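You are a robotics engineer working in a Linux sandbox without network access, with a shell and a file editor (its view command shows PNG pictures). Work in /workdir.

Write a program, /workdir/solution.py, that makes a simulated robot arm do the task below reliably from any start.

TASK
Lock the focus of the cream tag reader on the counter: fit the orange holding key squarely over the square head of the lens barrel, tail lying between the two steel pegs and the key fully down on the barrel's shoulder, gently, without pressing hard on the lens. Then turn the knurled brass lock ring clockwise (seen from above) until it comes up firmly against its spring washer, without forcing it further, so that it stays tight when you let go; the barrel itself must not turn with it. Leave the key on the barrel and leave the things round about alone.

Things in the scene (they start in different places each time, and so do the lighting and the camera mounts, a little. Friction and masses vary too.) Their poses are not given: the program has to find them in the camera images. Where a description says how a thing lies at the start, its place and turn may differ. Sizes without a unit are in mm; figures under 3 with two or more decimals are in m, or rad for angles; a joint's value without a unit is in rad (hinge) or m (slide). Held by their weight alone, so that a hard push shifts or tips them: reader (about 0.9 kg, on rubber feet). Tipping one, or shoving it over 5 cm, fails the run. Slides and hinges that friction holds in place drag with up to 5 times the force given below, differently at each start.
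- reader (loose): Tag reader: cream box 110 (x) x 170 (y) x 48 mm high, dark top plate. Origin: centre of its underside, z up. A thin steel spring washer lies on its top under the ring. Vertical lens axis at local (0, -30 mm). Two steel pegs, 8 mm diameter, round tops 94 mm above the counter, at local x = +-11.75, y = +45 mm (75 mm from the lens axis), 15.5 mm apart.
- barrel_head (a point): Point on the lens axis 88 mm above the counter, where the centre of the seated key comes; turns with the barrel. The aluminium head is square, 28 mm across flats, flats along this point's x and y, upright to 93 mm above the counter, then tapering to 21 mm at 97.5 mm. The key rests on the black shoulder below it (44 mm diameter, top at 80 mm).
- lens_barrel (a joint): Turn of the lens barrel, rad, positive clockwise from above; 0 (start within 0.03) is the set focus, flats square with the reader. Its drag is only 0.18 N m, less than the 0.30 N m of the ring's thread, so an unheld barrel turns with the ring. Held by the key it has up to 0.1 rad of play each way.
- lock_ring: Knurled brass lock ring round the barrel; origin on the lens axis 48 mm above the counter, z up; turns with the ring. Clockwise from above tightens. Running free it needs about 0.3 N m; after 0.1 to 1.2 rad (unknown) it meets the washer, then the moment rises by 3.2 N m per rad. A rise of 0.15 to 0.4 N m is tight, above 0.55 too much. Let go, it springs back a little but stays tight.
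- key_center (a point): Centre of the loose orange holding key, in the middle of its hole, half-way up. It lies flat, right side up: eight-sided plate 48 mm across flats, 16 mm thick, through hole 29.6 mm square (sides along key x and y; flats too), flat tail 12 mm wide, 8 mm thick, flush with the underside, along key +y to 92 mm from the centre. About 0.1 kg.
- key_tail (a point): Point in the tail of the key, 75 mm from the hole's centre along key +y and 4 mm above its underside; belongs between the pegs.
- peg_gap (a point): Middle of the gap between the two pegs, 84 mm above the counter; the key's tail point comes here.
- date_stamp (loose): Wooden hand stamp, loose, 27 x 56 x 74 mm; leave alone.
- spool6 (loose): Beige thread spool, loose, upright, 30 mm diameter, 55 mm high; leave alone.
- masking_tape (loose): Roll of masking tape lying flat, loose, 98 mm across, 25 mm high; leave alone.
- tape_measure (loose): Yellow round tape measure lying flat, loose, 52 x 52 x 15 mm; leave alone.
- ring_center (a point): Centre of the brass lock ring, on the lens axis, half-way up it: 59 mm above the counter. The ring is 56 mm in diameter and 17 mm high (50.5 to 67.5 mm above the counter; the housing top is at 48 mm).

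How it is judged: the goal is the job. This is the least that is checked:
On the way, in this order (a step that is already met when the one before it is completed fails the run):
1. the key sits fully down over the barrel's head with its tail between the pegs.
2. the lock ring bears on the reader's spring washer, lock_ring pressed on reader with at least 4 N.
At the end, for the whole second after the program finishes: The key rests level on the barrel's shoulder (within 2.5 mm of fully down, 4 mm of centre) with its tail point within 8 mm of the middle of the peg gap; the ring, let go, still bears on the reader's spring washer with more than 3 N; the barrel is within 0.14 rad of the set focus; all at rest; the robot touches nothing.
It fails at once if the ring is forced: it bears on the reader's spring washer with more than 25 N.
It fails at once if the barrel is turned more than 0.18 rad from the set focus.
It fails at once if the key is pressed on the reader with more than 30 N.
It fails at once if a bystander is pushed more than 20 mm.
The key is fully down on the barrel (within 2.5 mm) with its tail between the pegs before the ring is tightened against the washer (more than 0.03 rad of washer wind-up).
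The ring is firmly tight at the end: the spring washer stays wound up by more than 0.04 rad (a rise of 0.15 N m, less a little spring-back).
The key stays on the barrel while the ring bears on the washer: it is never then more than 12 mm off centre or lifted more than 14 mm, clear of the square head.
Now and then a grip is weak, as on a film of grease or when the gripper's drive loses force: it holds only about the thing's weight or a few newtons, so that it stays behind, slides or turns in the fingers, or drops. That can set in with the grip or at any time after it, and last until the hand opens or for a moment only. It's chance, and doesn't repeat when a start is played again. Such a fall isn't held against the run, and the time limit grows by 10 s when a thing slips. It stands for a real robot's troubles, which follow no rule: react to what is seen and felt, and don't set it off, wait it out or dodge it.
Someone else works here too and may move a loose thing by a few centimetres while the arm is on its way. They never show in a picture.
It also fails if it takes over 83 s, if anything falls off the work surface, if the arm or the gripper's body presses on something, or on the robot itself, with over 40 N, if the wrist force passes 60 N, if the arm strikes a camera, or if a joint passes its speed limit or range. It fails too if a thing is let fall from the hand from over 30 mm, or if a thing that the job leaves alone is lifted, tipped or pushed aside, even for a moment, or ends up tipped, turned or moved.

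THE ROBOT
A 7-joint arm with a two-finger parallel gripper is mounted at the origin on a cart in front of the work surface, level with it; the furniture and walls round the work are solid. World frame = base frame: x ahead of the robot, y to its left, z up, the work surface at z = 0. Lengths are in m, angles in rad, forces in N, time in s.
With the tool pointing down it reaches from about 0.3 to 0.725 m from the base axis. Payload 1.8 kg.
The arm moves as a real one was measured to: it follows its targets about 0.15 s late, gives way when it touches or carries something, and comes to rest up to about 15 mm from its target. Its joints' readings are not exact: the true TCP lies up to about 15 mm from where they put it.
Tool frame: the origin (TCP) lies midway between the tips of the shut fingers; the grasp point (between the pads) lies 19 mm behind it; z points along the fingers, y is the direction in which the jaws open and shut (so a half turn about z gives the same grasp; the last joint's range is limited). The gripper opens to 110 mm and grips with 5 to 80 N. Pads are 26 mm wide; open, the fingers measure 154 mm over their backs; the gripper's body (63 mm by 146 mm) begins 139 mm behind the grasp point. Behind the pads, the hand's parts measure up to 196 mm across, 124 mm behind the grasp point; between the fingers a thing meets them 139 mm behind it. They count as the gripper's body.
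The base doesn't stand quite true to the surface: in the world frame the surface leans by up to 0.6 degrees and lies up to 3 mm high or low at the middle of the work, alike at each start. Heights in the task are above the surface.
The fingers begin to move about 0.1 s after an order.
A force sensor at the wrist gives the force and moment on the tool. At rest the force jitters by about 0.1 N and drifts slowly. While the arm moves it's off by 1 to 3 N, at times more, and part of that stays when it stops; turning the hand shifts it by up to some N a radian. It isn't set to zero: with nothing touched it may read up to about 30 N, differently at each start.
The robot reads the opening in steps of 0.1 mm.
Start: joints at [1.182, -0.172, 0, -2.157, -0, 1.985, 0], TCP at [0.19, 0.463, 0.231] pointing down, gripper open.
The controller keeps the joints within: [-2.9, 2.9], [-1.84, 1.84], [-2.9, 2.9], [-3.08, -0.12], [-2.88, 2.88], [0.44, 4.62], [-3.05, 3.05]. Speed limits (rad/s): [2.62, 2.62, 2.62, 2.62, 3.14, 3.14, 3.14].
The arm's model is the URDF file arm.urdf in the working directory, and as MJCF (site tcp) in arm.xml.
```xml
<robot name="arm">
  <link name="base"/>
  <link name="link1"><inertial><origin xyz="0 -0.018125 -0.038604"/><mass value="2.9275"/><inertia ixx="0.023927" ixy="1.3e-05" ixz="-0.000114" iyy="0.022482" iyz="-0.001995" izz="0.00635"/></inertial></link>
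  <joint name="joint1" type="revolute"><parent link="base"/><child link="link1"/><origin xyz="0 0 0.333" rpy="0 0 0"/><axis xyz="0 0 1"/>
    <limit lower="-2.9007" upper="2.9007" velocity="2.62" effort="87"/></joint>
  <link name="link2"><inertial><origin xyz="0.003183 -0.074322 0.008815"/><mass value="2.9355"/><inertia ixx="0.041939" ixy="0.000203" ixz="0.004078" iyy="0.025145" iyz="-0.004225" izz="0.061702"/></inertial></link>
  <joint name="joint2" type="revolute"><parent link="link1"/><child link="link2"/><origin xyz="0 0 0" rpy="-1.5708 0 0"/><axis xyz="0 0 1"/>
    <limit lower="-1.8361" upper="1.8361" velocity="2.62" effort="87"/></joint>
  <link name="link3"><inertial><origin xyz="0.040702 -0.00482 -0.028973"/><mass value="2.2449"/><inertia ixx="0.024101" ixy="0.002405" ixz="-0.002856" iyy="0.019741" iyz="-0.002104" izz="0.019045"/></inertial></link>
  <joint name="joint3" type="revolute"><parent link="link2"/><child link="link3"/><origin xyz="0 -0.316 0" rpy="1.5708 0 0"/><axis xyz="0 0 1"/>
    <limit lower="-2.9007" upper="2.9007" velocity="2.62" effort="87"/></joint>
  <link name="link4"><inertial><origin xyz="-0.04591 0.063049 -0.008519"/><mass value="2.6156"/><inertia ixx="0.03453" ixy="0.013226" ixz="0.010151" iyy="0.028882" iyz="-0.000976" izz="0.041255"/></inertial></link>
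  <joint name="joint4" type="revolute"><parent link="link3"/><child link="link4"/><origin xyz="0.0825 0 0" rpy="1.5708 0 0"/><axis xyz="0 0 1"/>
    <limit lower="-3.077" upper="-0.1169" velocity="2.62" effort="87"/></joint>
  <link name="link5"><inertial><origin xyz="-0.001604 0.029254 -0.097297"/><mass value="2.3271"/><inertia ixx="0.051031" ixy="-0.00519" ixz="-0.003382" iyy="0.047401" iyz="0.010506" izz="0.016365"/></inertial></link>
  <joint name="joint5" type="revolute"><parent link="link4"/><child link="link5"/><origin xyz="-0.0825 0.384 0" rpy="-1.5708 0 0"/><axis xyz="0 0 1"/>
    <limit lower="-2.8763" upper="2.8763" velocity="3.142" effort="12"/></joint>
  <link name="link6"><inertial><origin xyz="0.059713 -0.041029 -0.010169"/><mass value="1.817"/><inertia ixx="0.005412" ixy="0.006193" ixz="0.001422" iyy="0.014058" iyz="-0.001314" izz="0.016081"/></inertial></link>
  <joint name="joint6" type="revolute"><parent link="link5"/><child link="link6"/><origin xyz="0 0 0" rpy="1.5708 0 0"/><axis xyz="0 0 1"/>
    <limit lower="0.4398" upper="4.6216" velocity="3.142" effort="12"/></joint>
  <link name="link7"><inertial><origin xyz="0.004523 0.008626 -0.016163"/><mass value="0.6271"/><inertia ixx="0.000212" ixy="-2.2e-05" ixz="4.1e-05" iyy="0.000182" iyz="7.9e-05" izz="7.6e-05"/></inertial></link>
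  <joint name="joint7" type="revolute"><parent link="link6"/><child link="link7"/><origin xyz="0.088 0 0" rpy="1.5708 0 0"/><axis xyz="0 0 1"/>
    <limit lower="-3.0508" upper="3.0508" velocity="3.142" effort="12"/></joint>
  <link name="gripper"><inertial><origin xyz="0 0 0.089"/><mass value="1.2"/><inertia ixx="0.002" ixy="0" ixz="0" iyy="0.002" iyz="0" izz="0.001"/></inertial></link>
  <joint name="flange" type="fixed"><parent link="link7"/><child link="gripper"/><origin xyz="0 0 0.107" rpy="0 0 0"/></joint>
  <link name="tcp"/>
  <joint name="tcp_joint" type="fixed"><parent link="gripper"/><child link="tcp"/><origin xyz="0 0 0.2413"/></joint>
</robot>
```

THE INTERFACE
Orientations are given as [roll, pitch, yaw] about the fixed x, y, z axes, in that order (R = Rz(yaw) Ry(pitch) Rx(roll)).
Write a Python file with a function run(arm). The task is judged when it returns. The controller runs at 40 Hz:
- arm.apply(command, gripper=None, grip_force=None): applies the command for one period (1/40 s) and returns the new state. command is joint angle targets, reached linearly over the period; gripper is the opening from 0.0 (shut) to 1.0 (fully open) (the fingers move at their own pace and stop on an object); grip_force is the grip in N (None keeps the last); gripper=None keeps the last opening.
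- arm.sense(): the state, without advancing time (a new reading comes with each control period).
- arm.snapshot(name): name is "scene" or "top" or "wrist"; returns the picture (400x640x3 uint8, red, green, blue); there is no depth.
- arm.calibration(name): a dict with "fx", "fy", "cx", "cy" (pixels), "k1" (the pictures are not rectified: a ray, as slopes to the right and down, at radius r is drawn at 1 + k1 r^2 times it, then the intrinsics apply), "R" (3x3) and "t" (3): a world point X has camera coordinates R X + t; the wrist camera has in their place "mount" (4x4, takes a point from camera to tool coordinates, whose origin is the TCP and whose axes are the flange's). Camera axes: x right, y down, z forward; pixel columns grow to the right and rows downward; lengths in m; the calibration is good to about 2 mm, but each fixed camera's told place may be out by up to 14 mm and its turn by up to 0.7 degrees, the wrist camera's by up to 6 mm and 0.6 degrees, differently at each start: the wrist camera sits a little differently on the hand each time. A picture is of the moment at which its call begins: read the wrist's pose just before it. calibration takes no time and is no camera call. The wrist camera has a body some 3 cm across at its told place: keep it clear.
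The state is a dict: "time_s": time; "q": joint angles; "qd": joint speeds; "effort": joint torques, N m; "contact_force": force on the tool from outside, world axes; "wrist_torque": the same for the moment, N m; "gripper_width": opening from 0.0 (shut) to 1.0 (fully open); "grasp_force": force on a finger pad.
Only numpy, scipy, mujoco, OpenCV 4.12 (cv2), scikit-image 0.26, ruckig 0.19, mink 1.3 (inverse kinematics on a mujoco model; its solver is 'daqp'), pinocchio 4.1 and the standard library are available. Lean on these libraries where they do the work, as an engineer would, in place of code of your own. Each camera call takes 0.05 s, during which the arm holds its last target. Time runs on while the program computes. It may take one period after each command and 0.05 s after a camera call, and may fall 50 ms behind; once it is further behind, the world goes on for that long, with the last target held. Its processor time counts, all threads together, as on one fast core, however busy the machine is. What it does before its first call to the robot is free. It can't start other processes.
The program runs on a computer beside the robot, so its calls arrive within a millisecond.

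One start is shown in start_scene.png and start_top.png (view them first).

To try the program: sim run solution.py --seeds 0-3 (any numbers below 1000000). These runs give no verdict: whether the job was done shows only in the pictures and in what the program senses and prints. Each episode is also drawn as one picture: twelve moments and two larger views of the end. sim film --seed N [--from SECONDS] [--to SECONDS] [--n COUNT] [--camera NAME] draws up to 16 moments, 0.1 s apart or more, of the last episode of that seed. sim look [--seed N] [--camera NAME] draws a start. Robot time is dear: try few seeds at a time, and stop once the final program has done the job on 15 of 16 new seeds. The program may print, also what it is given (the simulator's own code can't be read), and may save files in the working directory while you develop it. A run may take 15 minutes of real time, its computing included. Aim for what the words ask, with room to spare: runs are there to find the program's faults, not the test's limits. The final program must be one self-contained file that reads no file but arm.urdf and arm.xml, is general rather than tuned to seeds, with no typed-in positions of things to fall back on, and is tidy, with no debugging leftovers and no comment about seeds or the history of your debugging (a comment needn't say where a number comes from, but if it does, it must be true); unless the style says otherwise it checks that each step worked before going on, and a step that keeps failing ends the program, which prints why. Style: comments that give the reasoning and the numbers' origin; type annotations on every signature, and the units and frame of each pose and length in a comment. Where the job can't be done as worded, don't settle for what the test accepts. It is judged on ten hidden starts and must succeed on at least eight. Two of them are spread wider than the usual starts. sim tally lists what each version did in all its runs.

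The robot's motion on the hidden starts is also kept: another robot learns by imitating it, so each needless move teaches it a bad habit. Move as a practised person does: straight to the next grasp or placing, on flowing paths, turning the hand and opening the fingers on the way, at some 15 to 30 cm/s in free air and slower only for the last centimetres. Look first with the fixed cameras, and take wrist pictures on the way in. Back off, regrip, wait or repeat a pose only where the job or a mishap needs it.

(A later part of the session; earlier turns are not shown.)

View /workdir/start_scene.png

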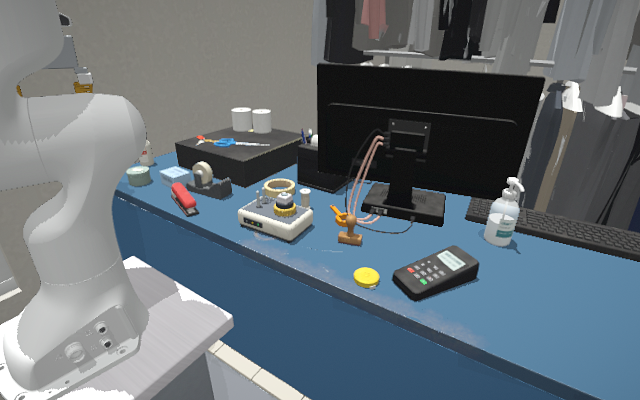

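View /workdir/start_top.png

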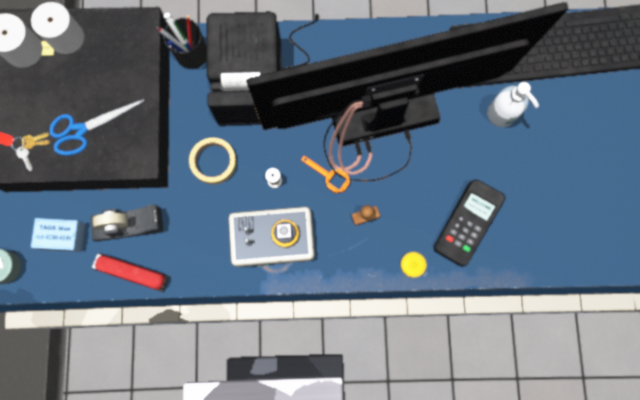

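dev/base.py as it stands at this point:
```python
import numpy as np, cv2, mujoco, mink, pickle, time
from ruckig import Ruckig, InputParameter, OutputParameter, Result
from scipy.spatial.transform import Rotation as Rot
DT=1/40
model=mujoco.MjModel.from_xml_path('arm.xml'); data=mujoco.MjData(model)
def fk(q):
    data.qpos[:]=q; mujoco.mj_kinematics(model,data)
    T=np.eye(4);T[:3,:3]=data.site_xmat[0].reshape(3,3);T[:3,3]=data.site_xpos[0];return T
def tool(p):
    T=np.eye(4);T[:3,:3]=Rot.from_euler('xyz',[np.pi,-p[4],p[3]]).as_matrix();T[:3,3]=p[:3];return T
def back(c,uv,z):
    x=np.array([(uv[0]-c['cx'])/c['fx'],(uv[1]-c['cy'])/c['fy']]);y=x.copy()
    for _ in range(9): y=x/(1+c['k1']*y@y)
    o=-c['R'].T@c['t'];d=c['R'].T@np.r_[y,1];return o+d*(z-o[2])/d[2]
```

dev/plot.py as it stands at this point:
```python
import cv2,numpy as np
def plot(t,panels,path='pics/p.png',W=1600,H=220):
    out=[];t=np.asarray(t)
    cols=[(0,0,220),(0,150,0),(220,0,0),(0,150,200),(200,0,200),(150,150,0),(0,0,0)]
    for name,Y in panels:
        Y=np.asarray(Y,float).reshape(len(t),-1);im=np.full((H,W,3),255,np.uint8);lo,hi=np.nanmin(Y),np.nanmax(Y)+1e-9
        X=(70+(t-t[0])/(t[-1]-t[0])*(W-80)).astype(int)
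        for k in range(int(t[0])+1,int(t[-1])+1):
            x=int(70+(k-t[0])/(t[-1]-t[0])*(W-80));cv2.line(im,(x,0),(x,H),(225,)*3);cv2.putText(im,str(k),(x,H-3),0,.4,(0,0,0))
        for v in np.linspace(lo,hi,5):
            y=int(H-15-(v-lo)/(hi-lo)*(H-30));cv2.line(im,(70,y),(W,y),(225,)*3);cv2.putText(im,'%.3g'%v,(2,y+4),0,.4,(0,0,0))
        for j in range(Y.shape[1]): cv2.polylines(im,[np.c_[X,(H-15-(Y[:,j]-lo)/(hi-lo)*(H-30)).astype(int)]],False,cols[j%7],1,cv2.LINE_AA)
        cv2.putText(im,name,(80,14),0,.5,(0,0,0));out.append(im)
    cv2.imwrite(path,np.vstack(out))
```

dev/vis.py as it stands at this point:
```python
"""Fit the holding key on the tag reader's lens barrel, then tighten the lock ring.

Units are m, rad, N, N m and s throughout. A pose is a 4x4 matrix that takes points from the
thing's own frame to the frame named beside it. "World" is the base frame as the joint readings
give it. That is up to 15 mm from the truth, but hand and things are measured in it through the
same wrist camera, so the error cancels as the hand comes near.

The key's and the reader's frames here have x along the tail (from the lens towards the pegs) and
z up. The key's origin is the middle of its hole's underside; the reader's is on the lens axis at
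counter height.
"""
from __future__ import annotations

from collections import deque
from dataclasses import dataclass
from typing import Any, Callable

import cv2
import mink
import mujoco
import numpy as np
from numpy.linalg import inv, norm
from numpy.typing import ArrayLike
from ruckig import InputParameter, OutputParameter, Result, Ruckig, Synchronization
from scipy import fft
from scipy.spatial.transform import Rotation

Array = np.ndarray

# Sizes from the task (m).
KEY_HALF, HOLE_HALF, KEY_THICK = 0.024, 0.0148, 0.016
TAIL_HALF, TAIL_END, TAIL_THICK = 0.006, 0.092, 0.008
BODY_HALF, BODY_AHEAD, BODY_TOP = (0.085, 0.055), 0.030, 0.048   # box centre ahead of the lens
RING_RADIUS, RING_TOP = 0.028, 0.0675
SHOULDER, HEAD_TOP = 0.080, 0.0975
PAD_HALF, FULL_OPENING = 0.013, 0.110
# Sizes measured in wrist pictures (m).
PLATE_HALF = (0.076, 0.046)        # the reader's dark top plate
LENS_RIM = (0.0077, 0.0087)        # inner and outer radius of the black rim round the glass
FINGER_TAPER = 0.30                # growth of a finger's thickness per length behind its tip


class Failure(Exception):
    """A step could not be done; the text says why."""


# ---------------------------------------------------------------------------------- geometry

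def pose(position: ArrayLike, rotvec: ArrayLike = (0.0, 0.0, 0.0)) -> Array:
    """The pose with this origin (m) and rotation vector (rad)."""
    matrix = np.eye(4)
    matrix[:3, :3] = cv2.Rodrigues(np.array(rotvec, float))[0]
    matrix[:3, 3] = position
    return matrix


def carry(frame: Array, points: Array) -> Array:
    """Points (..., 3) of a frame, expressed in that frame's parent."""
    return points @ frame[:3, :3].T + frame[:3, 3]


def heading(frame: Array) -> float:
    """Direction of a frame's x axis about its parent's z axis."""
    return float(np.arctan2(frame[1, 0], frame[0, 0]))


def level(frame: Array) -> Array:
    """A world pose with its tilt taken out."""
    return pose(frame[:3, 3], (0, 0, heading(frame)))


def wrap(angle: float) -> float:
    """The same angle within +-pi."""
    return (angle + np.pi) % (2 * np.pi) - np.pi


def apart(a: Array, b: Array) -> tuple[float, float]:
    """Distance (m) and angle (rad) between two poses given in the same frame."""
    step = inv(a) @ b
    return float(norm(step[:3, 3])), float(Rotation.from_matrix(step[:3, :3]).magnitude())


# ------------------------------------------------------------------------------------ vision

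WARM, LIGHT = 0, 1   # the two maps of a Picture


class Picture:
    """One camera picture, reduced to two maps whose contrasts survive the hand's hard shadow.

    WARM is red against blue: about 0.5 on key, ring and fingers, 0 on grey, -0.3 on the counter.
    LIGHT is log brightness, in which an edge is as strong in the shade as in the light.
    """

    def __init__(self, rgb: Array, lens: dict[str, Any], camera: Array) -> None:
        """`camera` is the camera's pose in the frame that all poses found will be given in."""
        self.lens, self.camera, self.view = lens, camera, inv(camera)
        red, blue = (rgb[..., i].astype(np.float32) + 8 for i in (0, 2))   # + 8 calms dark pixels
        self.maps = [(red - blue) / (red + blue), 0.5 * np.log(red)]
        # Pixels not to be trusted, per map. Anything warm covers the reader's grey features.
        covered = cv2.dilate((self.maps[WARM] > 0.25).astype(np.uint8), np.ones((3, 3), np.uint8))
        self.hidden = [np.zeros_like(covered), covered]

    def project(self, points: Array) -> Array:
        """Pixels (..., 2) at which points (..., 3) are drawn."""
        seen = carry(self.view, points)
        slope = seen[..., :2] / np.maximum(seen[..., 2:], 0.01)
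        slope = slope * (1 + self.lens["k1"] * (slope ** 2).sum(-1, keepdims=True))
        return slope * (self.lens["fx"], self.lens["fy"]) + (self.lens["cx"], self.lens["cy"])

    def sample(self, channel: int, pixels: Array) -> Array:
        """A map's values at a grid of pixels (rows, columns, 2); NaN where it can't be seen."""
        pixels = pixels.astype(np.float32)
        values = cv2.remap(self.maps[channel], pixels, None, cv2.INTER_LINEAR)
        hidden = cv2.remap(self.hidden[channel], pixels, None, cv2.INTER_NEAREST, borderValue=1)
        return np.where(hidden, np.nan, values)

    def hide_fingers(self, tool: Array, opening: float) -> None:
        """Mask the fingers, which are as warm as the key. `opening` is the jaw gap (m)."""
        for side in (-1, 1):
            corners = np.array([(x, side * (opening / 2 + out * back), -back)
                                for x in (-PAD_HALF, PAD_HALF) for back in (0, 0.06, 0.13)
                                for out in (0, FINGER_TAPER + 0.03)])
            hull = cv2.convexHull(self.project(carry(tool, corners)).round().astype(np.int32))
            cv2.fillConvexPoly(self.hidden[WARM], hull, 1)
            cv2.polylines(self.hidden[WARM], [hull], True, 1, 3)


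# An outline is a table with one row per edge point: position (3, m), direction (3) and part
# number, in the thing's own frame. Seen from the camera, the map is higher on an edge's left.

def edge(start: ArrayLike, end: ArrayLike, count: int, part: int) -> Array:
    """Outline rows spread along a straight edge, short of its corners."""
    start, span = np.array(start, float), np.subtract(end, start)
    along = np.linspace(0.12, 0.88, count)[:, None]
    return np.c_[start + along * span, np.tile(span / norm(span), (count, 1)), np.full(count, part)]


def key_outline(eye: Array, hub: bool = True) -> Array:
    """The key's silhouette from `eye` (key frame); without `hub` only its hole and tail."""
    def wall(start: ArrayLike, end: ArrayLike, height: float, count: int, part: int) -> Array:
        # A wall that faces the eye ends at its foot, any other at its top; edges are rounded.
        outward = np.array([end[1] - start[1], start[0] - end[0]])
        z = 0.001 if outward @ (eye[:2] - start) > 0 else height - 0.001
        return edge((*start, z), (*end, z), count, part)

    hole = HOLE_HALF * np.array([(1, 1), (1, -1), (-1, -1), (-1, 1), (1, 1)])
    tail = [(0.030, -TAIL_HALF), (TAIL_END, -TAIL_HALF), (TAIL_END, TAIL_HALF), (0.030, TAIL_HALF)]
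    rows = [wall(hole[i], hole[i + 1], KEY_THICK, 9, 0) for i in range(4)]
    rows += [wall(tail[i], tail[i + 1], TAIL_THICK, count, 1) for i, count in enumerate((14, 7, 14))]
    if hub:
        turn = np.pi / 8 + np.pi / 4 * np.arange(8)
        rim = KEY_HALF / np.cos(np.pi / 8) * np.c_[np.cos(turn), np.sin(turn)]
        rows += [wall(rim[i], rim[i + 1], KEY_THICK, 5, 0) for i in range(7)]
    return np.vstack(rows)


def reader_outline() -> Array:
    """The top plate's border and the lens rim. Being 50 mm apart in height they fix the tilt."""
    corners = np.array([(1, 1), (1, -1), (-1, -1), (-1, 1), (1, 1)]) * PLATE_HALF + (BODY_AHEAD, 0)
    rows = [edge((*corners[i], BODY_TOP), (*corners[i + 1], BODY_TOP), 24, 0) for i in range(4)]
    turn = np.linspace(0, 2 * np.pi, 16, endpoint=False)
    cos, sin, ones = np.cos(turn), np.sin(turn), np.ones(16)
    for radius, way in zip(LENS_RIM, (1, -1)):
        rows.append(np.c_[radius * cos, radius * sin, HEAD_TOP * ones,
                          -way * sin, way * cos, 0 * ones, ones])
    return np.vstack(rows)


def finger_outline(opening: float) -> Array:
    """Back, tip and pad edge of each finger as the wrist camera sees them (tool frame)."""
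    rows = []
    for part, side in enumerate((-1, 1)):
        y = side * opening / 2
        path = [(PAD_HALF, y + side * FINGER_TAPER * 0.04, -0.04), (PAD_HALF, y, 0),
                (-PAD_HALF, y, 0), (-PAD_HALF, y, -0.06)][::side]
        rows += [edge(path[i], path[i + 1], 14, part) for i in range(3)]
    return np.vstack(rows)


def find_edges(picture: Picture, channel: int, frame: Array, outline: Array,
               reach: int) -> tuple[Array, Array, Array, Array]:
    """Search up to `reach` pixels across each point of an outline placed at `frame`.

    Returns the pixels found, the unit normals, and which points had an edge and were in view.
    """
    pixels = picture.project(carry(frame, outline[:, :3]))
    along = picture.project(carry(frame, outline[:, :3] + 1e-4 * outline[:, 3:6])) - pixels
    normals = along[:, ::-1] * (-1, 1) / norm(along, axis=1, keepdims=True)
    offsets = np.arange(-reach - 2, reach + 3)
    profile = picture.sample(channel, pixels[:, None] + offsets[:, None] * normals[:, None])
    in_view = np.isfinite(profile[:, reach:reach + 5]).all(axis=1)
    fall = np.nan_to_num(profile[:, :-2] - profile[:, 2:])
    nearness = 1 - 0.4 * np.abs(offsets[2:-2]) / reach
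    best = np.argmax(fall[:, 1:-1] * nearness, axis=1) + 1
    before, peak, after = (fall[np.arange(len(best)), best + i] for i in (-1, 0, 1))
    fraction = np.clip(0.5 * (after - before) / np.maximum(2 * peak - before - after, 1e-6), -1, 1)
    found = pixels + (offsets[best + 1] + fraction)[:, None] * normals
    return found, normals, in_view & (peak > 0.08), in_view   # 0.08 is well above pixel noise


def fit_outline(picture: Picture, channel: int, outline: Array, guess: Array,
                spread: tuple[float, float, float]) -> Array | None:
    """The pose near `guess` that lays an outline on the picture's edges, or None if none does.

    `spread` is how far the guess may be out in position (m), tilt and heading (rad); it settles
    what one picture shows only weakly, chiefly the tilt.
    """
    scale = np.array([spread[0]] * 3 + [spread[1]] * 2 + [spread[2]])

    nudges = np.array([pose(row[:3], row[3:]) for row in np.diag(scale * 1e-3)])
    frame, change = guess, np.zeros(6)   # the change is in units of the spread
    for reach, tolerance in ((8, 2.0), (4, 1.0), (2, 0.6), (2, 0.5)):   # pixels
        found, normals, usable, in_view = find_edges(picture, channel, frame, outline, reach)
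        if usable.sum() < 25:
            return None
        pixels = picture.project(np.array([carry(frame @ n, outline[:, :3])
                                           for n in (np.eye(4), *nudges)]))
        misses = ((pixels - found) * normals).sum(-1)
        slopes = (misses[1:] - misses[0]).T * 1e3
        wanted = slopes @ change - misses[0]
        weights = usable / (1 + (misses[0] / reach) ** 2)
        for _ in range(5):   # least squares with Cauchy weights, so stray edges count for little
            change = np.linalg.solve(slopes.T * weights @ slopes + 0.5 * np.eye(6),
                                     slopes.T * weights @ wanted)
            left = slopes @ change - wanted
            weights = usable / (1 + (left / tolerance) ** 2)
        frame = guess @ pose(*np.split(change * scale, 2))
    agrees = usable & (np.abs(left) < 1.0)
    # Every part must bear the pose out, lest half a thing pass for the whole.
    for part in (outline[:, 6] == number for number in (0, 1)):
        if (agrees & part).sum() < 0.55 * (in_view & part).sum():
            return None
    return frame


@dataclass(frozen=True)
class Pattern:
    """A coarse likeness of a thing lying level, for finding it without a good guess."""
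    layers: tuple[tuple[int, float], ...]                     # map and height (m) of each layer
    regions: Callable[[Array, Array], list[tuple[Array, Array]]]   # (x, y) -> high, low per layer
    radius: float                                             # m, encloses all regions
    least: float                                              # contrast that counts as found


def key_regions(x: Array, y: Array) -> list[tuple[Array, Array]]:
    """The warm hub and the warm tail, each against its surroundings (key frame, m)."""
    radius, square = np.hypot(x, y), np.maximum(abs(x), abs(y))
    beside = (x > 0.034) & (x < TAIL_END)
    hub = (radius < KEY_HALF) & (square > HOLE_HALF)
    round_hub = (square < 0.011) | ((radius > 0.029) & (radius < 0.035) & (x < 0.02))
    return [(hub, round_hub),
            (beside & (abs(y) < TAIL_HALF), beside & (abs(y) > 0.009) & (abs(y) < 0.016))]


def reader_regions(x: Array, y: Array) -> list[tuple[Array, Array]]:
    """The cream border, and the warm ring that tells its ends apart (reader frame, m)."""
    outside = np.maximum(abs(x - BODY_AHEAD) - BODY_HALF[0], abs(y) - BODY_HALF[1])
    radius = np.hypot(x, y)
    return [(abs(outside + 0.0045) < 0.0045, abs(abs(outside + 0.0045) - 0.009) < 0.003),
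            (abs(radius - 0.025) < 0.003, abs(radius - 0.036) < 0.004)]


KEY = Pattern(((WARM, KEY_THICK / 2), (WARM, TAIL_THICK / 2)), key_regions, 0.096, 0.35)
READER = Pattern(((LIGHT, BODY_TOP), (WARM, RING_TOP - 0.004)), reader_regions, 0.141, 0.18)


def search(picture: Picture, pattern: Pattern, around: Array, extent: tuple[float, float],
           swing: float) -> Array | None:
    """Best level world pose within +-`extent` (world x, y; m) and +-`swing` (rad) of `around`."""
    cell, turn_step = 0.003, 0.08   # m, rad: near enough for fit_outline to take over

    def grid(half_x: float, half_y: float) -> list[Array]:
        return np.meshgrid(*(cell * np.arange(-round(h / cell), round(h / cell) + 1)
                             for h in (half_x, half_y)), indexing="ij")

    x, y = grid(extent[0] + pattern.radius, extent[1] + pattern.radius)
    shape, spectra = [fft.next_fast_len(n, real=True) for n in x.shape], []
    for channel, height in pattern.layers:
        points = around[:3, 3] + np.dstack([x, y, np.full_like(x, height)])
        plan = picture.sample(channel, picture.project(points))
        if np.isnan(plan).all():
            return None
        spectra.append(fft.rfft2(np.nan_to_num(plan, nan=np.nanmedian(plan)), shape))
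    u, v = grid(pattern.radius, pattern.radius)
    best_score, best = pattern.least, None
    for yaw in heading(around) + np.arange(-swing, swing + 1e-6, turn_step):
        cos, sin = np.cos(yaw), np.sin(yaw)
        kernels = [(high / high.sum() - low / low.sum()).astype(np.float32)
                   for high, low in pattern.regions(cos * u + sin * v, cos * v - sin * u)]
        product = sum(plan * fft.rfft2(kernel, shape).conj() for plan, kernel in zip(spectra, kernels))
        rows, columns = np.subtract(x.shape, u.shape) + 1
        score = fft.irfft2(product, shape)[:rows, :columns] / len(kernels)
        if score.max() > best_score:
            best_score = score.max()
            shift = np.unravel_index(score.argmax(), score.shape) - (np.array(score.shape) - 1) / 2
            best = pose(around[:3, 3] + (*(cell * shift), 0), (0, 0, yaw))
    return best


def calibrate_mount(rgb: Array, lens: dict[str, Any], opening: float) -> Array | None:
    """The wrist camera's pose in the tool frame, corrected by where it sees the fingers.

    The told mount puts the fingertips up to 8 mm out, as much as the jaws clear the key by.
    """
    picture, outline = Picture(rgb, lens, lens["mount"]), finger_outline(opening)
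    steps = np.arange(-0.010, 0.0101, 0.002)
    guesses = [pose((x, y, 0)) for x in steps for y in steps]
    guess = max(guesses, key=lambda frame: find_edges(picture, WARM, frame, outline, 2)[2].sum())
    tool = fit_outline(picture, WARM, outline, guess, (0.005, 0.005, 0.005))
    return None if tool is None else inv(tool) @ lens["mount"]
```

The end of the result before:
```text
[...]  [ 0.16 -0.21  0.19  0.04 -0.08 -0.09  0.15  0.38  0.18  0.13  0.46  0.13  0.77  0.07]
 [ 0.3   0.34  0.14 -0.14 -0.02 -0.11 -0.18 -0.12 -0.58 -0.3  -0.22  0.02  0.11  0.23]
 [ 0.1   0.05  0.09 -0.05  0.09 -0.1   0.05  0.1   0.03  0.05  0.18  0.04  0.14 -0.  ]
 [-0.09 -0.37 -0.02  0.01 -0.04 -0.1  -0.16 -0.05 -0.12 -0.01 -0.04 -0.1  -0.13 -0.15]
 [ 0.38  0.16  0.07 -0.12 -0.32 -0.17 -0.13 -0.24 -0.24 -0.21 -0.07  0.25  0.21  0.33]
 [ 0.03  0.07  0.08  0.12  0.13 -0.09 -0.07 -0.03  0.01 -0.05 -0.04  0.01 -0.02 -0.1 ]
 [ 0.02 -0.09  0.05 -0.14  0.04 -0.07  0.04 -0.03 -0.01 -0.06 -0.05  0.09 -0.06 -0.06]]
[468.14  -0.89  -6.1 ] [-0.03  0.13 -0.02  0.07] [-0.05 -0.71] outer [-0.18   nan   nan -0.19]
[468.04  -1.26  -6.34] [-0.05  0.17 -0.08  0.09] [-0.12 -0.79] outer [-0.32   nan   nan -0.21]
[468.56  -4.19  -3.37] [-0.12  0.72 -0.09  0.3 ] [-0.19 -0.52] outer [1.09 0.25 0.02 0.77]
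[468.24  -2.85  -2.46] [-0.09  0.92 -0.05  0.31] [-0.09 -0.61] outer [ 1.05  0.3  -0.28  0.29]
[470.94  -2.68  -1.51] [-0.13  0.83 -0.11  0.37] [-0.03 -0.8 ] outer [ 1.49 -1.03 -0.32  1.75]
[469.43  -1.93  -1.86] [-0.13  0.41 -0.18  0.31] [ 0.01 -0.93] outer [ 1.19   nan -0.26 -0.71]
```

```bash
cd /workdir; python - <<'E'
s=open('dev/vis.py').read()
s=s.replace('(0.076, 0.046)','(0.075, 0.045)').replace('(0.0077, 0.0087)','(0.0076, 0.0090)')
s=s.replace("FINGER_TAPER = 0.30                # growth of a finger's thickness per length behind its tip","""FINGER_HALF = 0.0126               # half the width of a fingertip
FINGER_TIP, FINGER_TAPER = 0.0043, 0.49   # a finger's thickness at the tip, and its growth per m""")
s=s.replace("PAD_HALF, FULL_OPENING = 0.013, 0.110","FULL_OPENING = 0.110")
s=s.replace('''            corners = np.array([(x, side * (opening / 2 + out * back), -back)
                                for x in (-PAD_HALF, PAD_HALF) for back in (0, 0.06, 0.13)
                                for out in (0, FINGER_TAPER + 0.03)])''','''            corners = np.array([(x, side * (opening / 2 + out), -back)
                                for x in (-FINGER_HALF, FINGER_HALF) for back in (0, 0.06, 0.13)
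                                for out in (0, FINGER_TIP + FINGER_TAPER * back)])''')
a=s.index('        y = side * opening / 2\n');b=s.index('    return np.vstack(rows)\n\n\ndef find_edges')
s=s[:a]+'''        x, pad = FINGER_HALF, side * (opening / 2 - 0.00025)   # pads look 0.25 mm fuller than they read
        back = pad + side * FINGER_TIP
        for ends in (((x, back + side * FINGER_TAPER * 0.04, -0.04), (x, back, 0)),
                     ((x, pad, 0), (-x, pad, 0)), ((-x, pad, 0), (-x, pad, -0.06))):
            rows.append(edge(*ends[::side], 14, part))
'''+s[b:]
s=s.replace("swing: float) -> Array | None:","swing: float, meanwhile: Callable[[], None]) -> Array | None:")
s=s.replace('''(rad) of `around`."""''','''(rad) of `around`.

    `meanwhile` is called between headings, so that the arm can keep moving.
    """''')
s=s.replace("        cos, sin = np.cos(yaw), np.sin(yaw)\n","        meanwhile()\n        cos, sin = np.cos(yaw), np.sin(yaw)\n")
s=s.replace("from collections import deque","import time\nfrom collections import deque")
s=s.replace("""    steps = np.arange(-0.010, 0.0101, 0.002)""","""    steps = np.arange(-0.009, 0.0091, 0.003)""").replace("outline, 2)[2].sum())","outline, 3)[2].sum())")
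open('dev/vis.py','w').write(s)
E
cat > dev/mot.py <<'E'


# ------------------------------------------------------------------------------------ motion

PERIOD = 1 / 40
# The arm behaves as a spring and damper in each joint plus one at the TCP (3 forces, 3 moments),
# with dry friction. These figures were fitted to its joint torques during free moves.
JOINT_STIFFNESS = np.array([40.0, 30, 50, 25, 35, 25, 10])          # N m/rad
JOINT_DAMPING = np.array([4.0, 6, 5, 5, 3, 2, 1])                   # N m s/rad
TOOL_STIFFNESS = np.array([750.0, 750, 750, 15, 15, 15])            # N/m, N m/rad
TOOL_DAMPING = np.array([37.0, 37, 37, 2, 2, 2])                    # N s/m, N m s/rad
FRICTION = np.array([0.85, 1.2, 0.7, 0.6, 0.95, 0.85, 0.35])        # N m
SAG = np.array([0.0, -0.6, 0, 0.65, 0, 0.1, 0])                     # N m, needed just to stay put
JOINT_RANGE = np.array([[-2.9, -1.84, -2.9, -3.08, -2.88, 0.44, -3.05],
                        [2.9, 1.84, 2.9, -0.12, 2.88, 4.62, 3.05]])
LAG = 3   # periods by which the arm, driven as below, follows its plan

# A stance is the TCP's world x, y, z (m), the heading of the tool's x axis, and its lean (rad):
# a tilt about the jaw axis that takes the hand's body, and the camera, back along tool -x.
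X, Y, Z, YAW, LEAN = range(5)


def tool_pose(stance: ArrayLike) -> Array:
    """The tool's world pose in a stance."""
    turn = Rotation.from_euler("xyz", (np.pi, -stance[LEAN], stance[YAW]))
    return pose(stance[:3], turn.as_rotvec())


class Hand:
    """Drives the tool along smooth paths whose goal may change at any period."""

    def __init__(self, arm: Any) -> None:
        self.arm = arm
        self.model = mujoco.MjModel.from_xml_path("arm.xml")
        self.data = mujoco.MjData(self.model)
        self.state = arm.sense()
        start = self.state["q"]
        self.ik = mink.Configuration(self.model, start)
        self.reach = mink.FrameTask("tcp", "site", position_cost=1.0, orientation_cost=0.3)
        # Keeping joint 3 where it starts settles the elbow; a pure turn then moves joint 7 alone.
        self.elbow = mink.PostureTask(self.model, cost=np.array([0, 0, 0.01, 0, 0, 0, 0]))
        self.elbow.set_target(start)
        self.limits = [mink.ConfigurationLimit(self.model, min_distance_from_limits=0.08)]
        self.planner, self.order, self.output = Ruckig(5, PERIOD), InputParameter(5), OutputParameter(5)
        tool = self.tool()
        self.order.current_position = [*tool[:3, 3], heading(tool), 0.0]
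        self.order.max_acceleration = [0.6, 0.6, 0.8, 4.0, 2.0]
        self.order.max_jerk = [5.0, 5.0, 8.0, 40.0, 20.0]
        self.order.per_dof_synchronization = [
            Synchronization.No if axis == Z else Synchronization.Time for axis in range(5)]
        self.aim(self.stance)
        self.plan = deque([start] * (LAG + 2), maxlen=LAG + 2)   # planned joints, newest last
        self.trim = np.zeros(7)        # integral term, N m
        self.yielding = False          # True: no feedback, so that a held thing can guide the hand
        self.opening, self.grip = FULL_OPENING, 40.0
        self.force = self.state["contact_force"]   # world, smoothed, not zeroed
        self.arrived = True
        self.stepped_at, self.computed_until = self.now, time.process_time()

    @property
    def now(self) -> float:
        """The time of the latest reading."""
        return self.state["time_s"]

    @property
    def stance(self) -> Array:
        """Where the plan has got to."""
        return np.array(self.order.current_position)

    @property
    def gap(self) -> float:
        """The measured opening of the jaws (m)."""
        return self.state["gripper_width"] * FULL_OPENING

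    def tool(self) -> Array:
        """The tool's measured world pose."""
        self.data.qpos[:] = self.state["q"]
        mujoco.mj_kinematics(self.model, self.data)
        matrix = np.eye(4)
        matrix[:3, :3], matrix[:3, 3] = self.data.site_xmat[0].reshape(3, 3), self.data.site_xpos[0]
        return matrix

    def aim(self, goal: ArrayLike, climb: float = 0.22, turn: float = 1.3) -> None:
        """Head for a stance, at most `climb` m/s vertically and `turn` rad/s about the vertical."""
        self.order.target_position = list(goal)
        self.order.max_velocity = [0.26, 0.26, climb, turn, 0.5]
        self.arrived = False

    def halt(self) -> None:
        """Stop the plan dead where the arm now is. For slow moves that have met something."""
        self.plan.extend([self.plan[-1 - LAG]] * len(self.plan))
        self.ik.update(self.plan[-1])
        tool = self.ik.get_transform_frame_to_world("tcp", "site").as_matrix()
        stance = self.stance
        stance[:3] = tool[:3, 3]
        stance[YAW] += wrap(heading(tool) - stance[YAW])
        self.order.current_position = list(stance)
        self.order.current_velocity = self.order.current_acceleration = [0.0] * 5
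        self.aim(stance)

    def step(self, lead: float = 0.0) -> None:
        """Advance by one period; the command runs `lead` periods ahead of the plan."""
        self.state = self.arm.sense()
        missed = round((self.now - self.stepped_at) / PERIOD)   # during a camera call
        for _ in range(1 + min(missed, 2)):
            self.arrived = self.planner.update(self.order, self.output) == Result.Finished
            self.output.pass_to_input(self.order)
            self.reach.set_target(mink.SE3.from_matrix(tool_pose(self.stance)))
            speeds = mink.solve_ik(self.ik, [self.reach, self.elbow], PERIOD, "daqp",
                                   damping=1e-8, limits=self.limits)
            self.ik.integrate_inplace(speeds, PERIOD)
            self.plan.append(self.ik.q)
        command = self.command() + lead * (self.plan[-1] - self.plan[-2])
        self.state = self.arm.apply(np.clip(command, *JOINT_RANGE),
                                    gripper=self.opening / FULL_OPENING, grip_force=self.grip)
        self.force = 0.6 * self.force + 0.4 * self.state["contact_force"]
        self.stepped_at, self.computed_until = self.now, time.process_time()

    def command(self) -> Array:
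        """Joint targets offset so that the arm's springs supply the torque the plan needs.

        Friction alone would leave each joint 15 to 30 mrad short, far too much for this fit.
        """
        speed = (self.plan[-1] - self.plan[-2]) / PERIOD
        acceleration = (self.plan[-1] - 2 * self.plan[-2] + self.plan[-3]) / PERIOD ** 2
        error = np.zeros(7) if self.yielding else self.plan[-2 - LAG] - self.state["q"]
        self.data.qpos[:] = self.plan[-1]
        mujoco.mj_forward(self.model, self.data)
        jacobian, inertial = np.zeros((6, 7)), np.zeros(7)
        mujoco.mj_jacSite(self.model, self.data, jacobian[:3], jacobian[3:], 0)
        mujoco.mj_mulM(self.model, self.data, inertial, acceleration)
        stiffness = np.diag(JOINT_STIFFNESS) + jacobian.T * TOOL_STIFFNESS @ jacobian
        damping = np.diag(JOINT_DAMPING) + jacobian.T * TOOL_DAMPING @ jacobian
        # Gains were tuned on a model of the arm. The trim is capped so that contact stays gentle.
        self.trim = np.clip(self.trim + 6 * PERIOD * JOINT_STIFFNESS * error,
                            -0.6 * FRICTION, 0.6 * FRICTION)
        torque = (inertial + damping @ speed + SAG + self.trim + 1.2 * JOINT_STIFFNESS * error
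                  + 0.9 * FRICTION * np.clip(speed / 0.006 + error / 0.003, -1, 1))
        return self.plan[-1] - 0.5 * PERIOD * speed + np.linalg.solve(stiffness, torque)

    def keep_moving(self) -> None:
        """Take a step if computing has used up most of a period."""
        if time.process_time() - self.computed_until > 0.6 * PERIOD:
            self.step()

    def wait(self, seconds: float) -> None:
        """Carry on with the present goal for a while."""
        for _ in range(round(seconds / PERIOD)):
            self.step()

    def work_jaws(self, opening: float, grip: float) -> None:
        """Move the jaws to `opening` (m), or onto what is between them, and let them settle."""
        self.opening, self.grip = opening, grip
        gaps = deque(maxlen=4)
        for count in range(60):
            self.step()
            gaps.append(self.gap)
            if count >= 8 and np.ptp(gaps) < 0.0003:   # they start about 4 periods late
                return

    def steer(self, goal: Array, clear: float, floor: float = -np.inf) -> float:
        """Aim at a stance by way of an arch, and return how far beside it the plan still is (m).

        The TCP rises towards height `clear` before it travels, and sinks into a steep funnel over
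        the goal, not below `floor`, slowing for the last centimetres.
        """
        here = self.stance
        beside = float(norm(goal[:2] - here[:2]) + 0.05 * abs(goal[YAW] - here[YAW]))
        target = goal.copy()
        target[Z] = max(floor, goal[Z], min(clear, goal[Z] + 6 * (beside - 0.003)))
        if beside > 0.010 and here[Z] < target[Z] - 0.045:
            target[[X, Y, YAW, LEAN]] = here[[X, Y, YAW, LEAN]]
        sinking = target[Z] < here[Z]
        self.aim(target, climb=np.clip(2.5 * (here[Z] - goal[Z]), 0.035, 0.2) if sinking else 0.22)
        return beside
E
cat > dev/task.py <<'E'


# -------------------------------------------------------------------------------------- task

WORK_CENTRE, WORK_EXTENT = (0.52, 0.0, 0.0), (0.22, 0.45)   # world, m: the counter within reach
TRAVEL_HEIGHT = 0.128   # m, of the TCP: 30 mm over the barrel, the tallest thing on the way
KEY_LEAN = 0.17         # rad: keeps the wrist camera 4 cm further from the monitor behind the key
KEY_OPENING, RING_OPENING = 0.060, 0.068   # m: 6 mm clear a side; wider would near the neighbours
KEY_GRIP, RING_GRIP = 45.0, 60.0           # N
RING_SWING = 0.70


class Job:
    def __init__(self, arm):
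        self.arm, self.hand = arm, Hand(arm)
        self.lens = arm.calibration("wrist")
        self.mount = self.lens["mount"]
        self.key = self.reader = None

    def survey(self):
        told = self.arm.calibration("top")
        view = np.eye(4)
        view[:3, :3], view[:3, 3] = told["R"], told["t"]
        return Picture(self.arm.snapshot("top"), told, inv(view))

    def look(self):
        hand = self.hand
        hand.step(lead=1.0)
        tool, gap = hand.tool(), hand.gap
        picture = Picture(self.arm.snapshot("wrist"), self.lens, tool @ self.mount)
        picture.hide_fingers(tool, gap)
        hand.step()
        return picture, tool

    def fit_key(self, picture, guess, hub=True, spread=(0.01, 0.012, 0.1)):
        outline = key_outline(carry(inv(guess), picture.camera[:3, 3]), hub)
        return fit_outline(picture, WARM, outline, guess, spread)

    def see_key(self, picture):
        found = self.fit_key(picture, level(self.key))
        if found is None:
            guess = search(picture, KEY, self.key, (0.07, 0.07), 0.6, self.hand.keep_moving)
            found = None if guess is None else self.fit_key(picture, guess)
        if found is not None:
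            self.key = found
        DBG('key', self.hand, found)
        return found is not None

    def see_reader(self, picture):
        found = fit_outline(picture, LIGHT, reader_outline(), level(self.reader), (0.01, 0.02, 0.1))
        if found is None:
            guess = search(picture, READER, self.reader, (0.06, 0.06), 0.4, self.hand.keep_moving)
            if guess is not None:
                found = fit_outline(picture, LIGHT, reader_outline(), guess, (0.01, 0.02, 0.1))
        if found is not None:
            self.reader = found
        DBG('reader', self.hand, found)
        return found is not None

    def run(self):
        hand = self.hand
        top = self.survey()
        self.mount = calibrate_mount(self.arm.snapshot("wrist"), self.lens, hand.gap)
        DBG('mount', hand, self.mount @ inv(self.lens['mount']))
        self.key = search(top, KEY, pose(WORK_CENTRE), WORK_EXTENT, np.pi, hand.keep_moving)
        grasp = lambda: np.array([*self.key[:2, 3], self.key[2, 3] + 0.005, heading(self.key), KEY_LEAN])
        hand.opening = KEY_OPENING
        hand.steer(grasp(), TRAVEL_HEIGHT, TRAVEL_HEIGHT)
        self.reader = search(top, READER, pose(WORK_CENTRE), WORK_EXTENT, np.pi, hand.keep_moving)
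        DBG('topkey', hand, self.key); DBG('topreader', hand, self.reader)
        floor, looked = TRAVEL_HEIGHT, 0
        while True:
            beside = hand.steer(grasp(), TRAVEL_HEIGHT, floor)
            if beside < 0.12 and hand.now > looked + 0.25:
                looked = hand.now
                picture, tool = self.look()
                if self.see_key(picture):
                    floor = tool[2, 3] - 0.08
            hand.step()
            if hand.arrived and hand.stance[Z] < grasp()[Z] + 0.001: break
            if hand.now > 12: return
        hand.work_jaws(0.0, KEY_GRIP)
        DBG('gap %.4f %.1f' % (hand.gap, hand.state['grasp_force']), hand, None)
        picture, tool = self.look()
        held = inv(tool) @ self.fit_key(picture, level(self.key))
        DBG('held', hand, held)
        def seat():
            yaw = heading(self.reader) - heading(tool_pose((0, 0, 0, 0, KEY_LEAN)) @ held)
            offset = (tool_pose((0, 0, 0, yaw, KEY_LEAN)) @ held)[:3, 3]
            return np.array([*(carry(self.reader, np.array([0, 0, SHOULDER + .008])) - (0, 0, .008) - offset), yaw, KEY_LEAN])
        ready = False
        while True:
            goal = seat()
            beside = hand.steer(goal, TRAVEL_HEIGHT, goal[Z] + 0.026)
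            if beside < 0.08 and hand.stance[Z] > 0.09 and hand.now > looked + 0.25:
                looked = hand.now
                picture, tool = self.look()
                key = self.fit_key(picture, tool @ held, False, (0.002, 0.02, 0.05))
                DBG('held', hand, None if key is None else inv(tool) @ key)
                if self.see_reader(picture) and key is not None:
                    DBG('rel', hand, rel := inv(self.reader) @ key)
                    if norm(rel[:2, 3]) < 0.003 and rel[2, 3] < 0.118: break
            hand.step()
            if hand.now > 20: return
        rest = hand.force.copy()
        goal = seat() - (0, 0, 0.003, 0, 0)
        hand.aim(goal, climb=0.03)
        while not hand.arrived:
            hand.step()
            if hand.force[2] - rest[2] > 4.5:
                hand.halt(); DBG('touch %.4f' % (hand.tool()[2, 3] - seat()[Z]), hand, None); break
        picture, tool = self.look()
        self.see_reader(picture)
        DBG('rel', hand, inv(self.reader) @ self.fit_key(picture, tool @ held, False, (0.002, 0.02, 0.05)))
        hand.work_jaws(RING_OPENING, KEY_GRIP)
        ring = lambda: np.array([*carry(self.reader, np.array([0, 0, 0.054])), heading(self.reader) + RING_SWING, 0])
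        while True:
            hand.aim(ring(), climb=0.04)
            if hand.now > looked + 0.3:
                looked = hand.now
                self.see_reader(self.look()[0])
            hand.step()
            if hand.arrived: break
        hand.wait(0.1)
        hand.yielding = True
        zero = hand.state["wrist_torque"][2]
        hand.work_jaws(0.0, RING_GRIP)
        DBG('gap %.4f %.1f' % (hand.gap, hand.state['grasp_force']), hand, None)
        goal = hand.stance; goal[YAW] -= 1.45
        hand.aim(goal, turn=0.25)
        while not hand.arrived:
            hand.step()
            if abs(hand.state["wrist_torque"][2] - zero) > 0.58:
                hand.halt(); break
        hand.wait(.4)
        hand.work_jaws(RING_OPENING, RING_GRIP)
        hand.yielding = False
        picture, tool = self.look()
        self.see_reader(picture)
        goal = hand.stance; goal[Z] = 0.14
        hand.aim(goal)
        while not hand.arrived: hand.step()
        self.see_reader(self.look()[0])


def run(arm):
    Job(arm).run()
E
cat > dev/wrap.py <<'E'


import pickle as _p, os as _os, traceback as _tb
np.set_printoptions(precision=1,suppress=True,linewidth=200)
_L=dict(log=[],pics=[],dbg=[])
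def DBG(n,hand,T):
    t='%5.2f %-10s tcp %s %s'%(hand.now,n,hand.tool()[:3,3]*1e3,'' if T is None else np.r_[T[:3,3]*1e3,Rotation.from_matrix(T[:3,:3]).as_euler('xyz',degrees=True)])
    _L['dbg'].append(t)
class _A:
    def __init__(s,a): s.a=a
    def sense(s): return s.a.sense()
    def calibration(s,n): c=s.a.calibration(n);_L[n]=c;return c
    def snapshot(s,n):
        st=s.a.sense();im=s.a.snapshot(n);_L['pics'].append((n,st,im));return im
    def apply(s,c,gripper=None,grip_force=None):
        st=s.a.apply(c,gripper=gripper,grip_force=grip_force);_L['log'].append((st,np.array(c),_H[0].plan[-1-LAG].copy(),gripper));return st
_H=[];_hi=Hand.__init__
def _init(s,a): _H.append(s);_hi(s,a)
Hand.__init__=_init
_run=run
def run(arm):
    try: _run(_A(arm))
    except Exception: print(_tb.format_exc())
    finally:
        name='data/r_%08d.pkl'%int(_L['wrist']['fx']*1e5);print(name);_p.dump(_L,open(name,'wb'))
E
cat > dev/show.py <<'E'
from base import *;from plot import plot;import sys
L=pickle.load(open(sys.argv[1],'rb'));log=L['log'];print('\n'.join(L['dbg']))
t=np.array([l[0]['time_s'] for l in log]);g=lambda k:np.array([l[0][k] for l in log])
P=np.array([fk(x)[:3,3] for x in g('q')]);Pr=np.array([fk(l[2])[:3,3] for l in log])
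plot(t,[('pos',P),('err mm',np.clip(1e3*(P-Pr),-6,6)),('speed',np.linalg.norm(np.gradient(P,t,axis=0),axis=1)),('F',g('contact_force')-g('contact_force')[0]),('Mz',g('wrist_torque')[:,2]-g('wrist_torque')[0,2]),('q7',g('q')[:,6]),('gap, grip',np.c_[g('gripper_width')*110,g('grasp_force')])],H=190)
E
cat dev/vis.py dev/mot.py dev/task.py dev/wrap.py > dev/try.py; sim run dev/try.py --seeds 0; python dev/show.py $(ls -t data/r_*|head -1)
```

View /workdir/pics/p.png

```text
seed 0: ran (19.25 s)
  peaks (forces smoothed over 0.04 s; joint_speed as a share of its limit): {'wrist_N': 7.45, 'joint_speed': 0.33}
  printed:
    data/r_41148331.pkl
seed 0 drawn, picture: /workdir/pics/film_3_0.png
1 run
 0.00 mount      tcp [189.2 461.8 230.3] [ 3.3 -0.9  5.3 -0.3  0.1  0.2]
 0.78 topkey     tcp [204.  443.5 211.4] [ 484.  -126.     0.     0.     0.    35.4]
 0.78 topreader  tcp [204.  443.5 211.4] [469.    6.    0.    0.    0.   72.1]
 2.73 key        tcp [429.1 -43.5 126.4] [ 480.8 -137.     4.4   -0.3    0.2   36.3]
 2.98 key        tcp [ 456.2 -103.8  125.7] [ 480.7 -137.7    2.4   -0.2    0.    36.4]
 3.25 key        tcp [ 475.  -137.   120.8] [ 480.4 -137.7    2.8   -0.2    0.1   36.3]
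 3.52 key        tcp [ 474.5 -138.3   71.2] [ 480.6 -136.6    2.3   -0.5    0.1   36.3]
 3.80 key        tcp [ 475.9 -136.9   38.4] [ 480.8 -135.3    2.1   -0.4    0.3   36.4]
 4.08 key        tcp [ 476.4 -135.9   18.9] [ 480.9 -134.6    2.2   -0.5    0.4   36.5]
 4.35 key        tcp [ 477.1 -134.6   14.1] [ 480.8 -134.5    2.3   -0.5    0.4   36.5]
 4.62 key        tcp [ 478.4 -133.8    5.7] [ 480.9 -134.2    2.    -0.4    0.5   36.5]
 4.90 gap 0.0453 45.3 tcp [ 479.5 -134.4    6.3] 
 5.00 held       tcp [ 479.5 -134.4    6.3] [  0.8  -0.1   4.7 179.5 -10.1   0.1]
 6.22 held       tcp [474.3 -57.6 128. ] [  0.8  -0.2   4.8 179.7 -10.2   0.1]
 6.25 reader     tcp [474.1 -50.5 128.3] [468.4  -2.9   0.7  -0.4   0.9  72.1]
 6.25 rel        tcp [474.1 -50.5 128.3] [-70.1 -31.  121.   -0.2  -0.  -19.1]
 6.50 held       tcp [471.   -6.9 128.4] [  0.8  -0.2   4.7 179.9 -10.5   0.1]
 6.50 reader     tcp [471.   -6.9 128.4] [468.   -2.8   1.2  -0.5   0.8  72. ]
 6.50 rel        tcp [471.   -6.9 128.4] [-11.   -8.5 122.6   0.6  -0.2  -7. ]
 6.78 held       tcp [462.2   1.8 116.7] [   0.8   -0.2    4.8 -179.9  -10.2    0.1]
 6.78 reader     tcp [462.2   1.8 116.7] [467.9  -2.9   1.9  -0.6   0.9  72.1]
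 6.78 rel        tcp [462.2   1.8 116.7] [  5.6   4.4 113.9   1.5  -0.5  -2.2]
 7.05 held       tcp [463.1  -2.2 111.4] [   0.8   -0.2    4.9 -179.9  -10.3    0.1]
 7.05 reader     tcp [463.1  -2.2 111.4] [467.9  -2.7   1.9  -0.5   0.9  72.1]
 7.05 rel        tcp [463.1  -2.2 111.4] [ -1.6   5.1 104.5   1.1  -0.2  -0.4]
 7.33 held       tcp [464.6  -1.5 110.3] [  0.7  -0.2   5.4 179.9 -10.1   0. ]
 7.33 reader     tcp [464.6  -1.5 110.3] [467.8  -2.7   1.8  -0.5   0.9  72.1]
 7.33 rel        tcp [464.6  -1.5 110.3] [  0.1   1.9 104.9   0.7  -0.6   0.1]
 8.30 touch -0.0005 tcp [466.   -2.4  85.8] 
 8.40 reader     tcp [466.4  -2.3  86.1] [467.7  -1.6   1.8  -0.5   0.8  72.2]
 8.40 rel        tcp [466.4  -2.3  86.1] [-1.   0.6 83.4  0.5  2.4 -0.1]
 8.90 reader     tcp [466.8  -1.2  86.4] [467.7  -1.8   2.2  -0.5   0.9  72.1]
 9.22 reader     tcp [471.4   2.6  77.7] [468.2  -1.4   2.2  -0.6   0.8  72.2]
 9.55 reader     tcp [464.8   2.6  62.6] [468.8  -0.9   2.4  -0.7   0.7  72.2]
10.12 gap 0.0522 60.0 tcp [467.    0.7  55.7] 
17.02 reader     tcp [467.1   0.6  55.7] 
17.95 reader     tcp [469.4   0.3 140.5]
```

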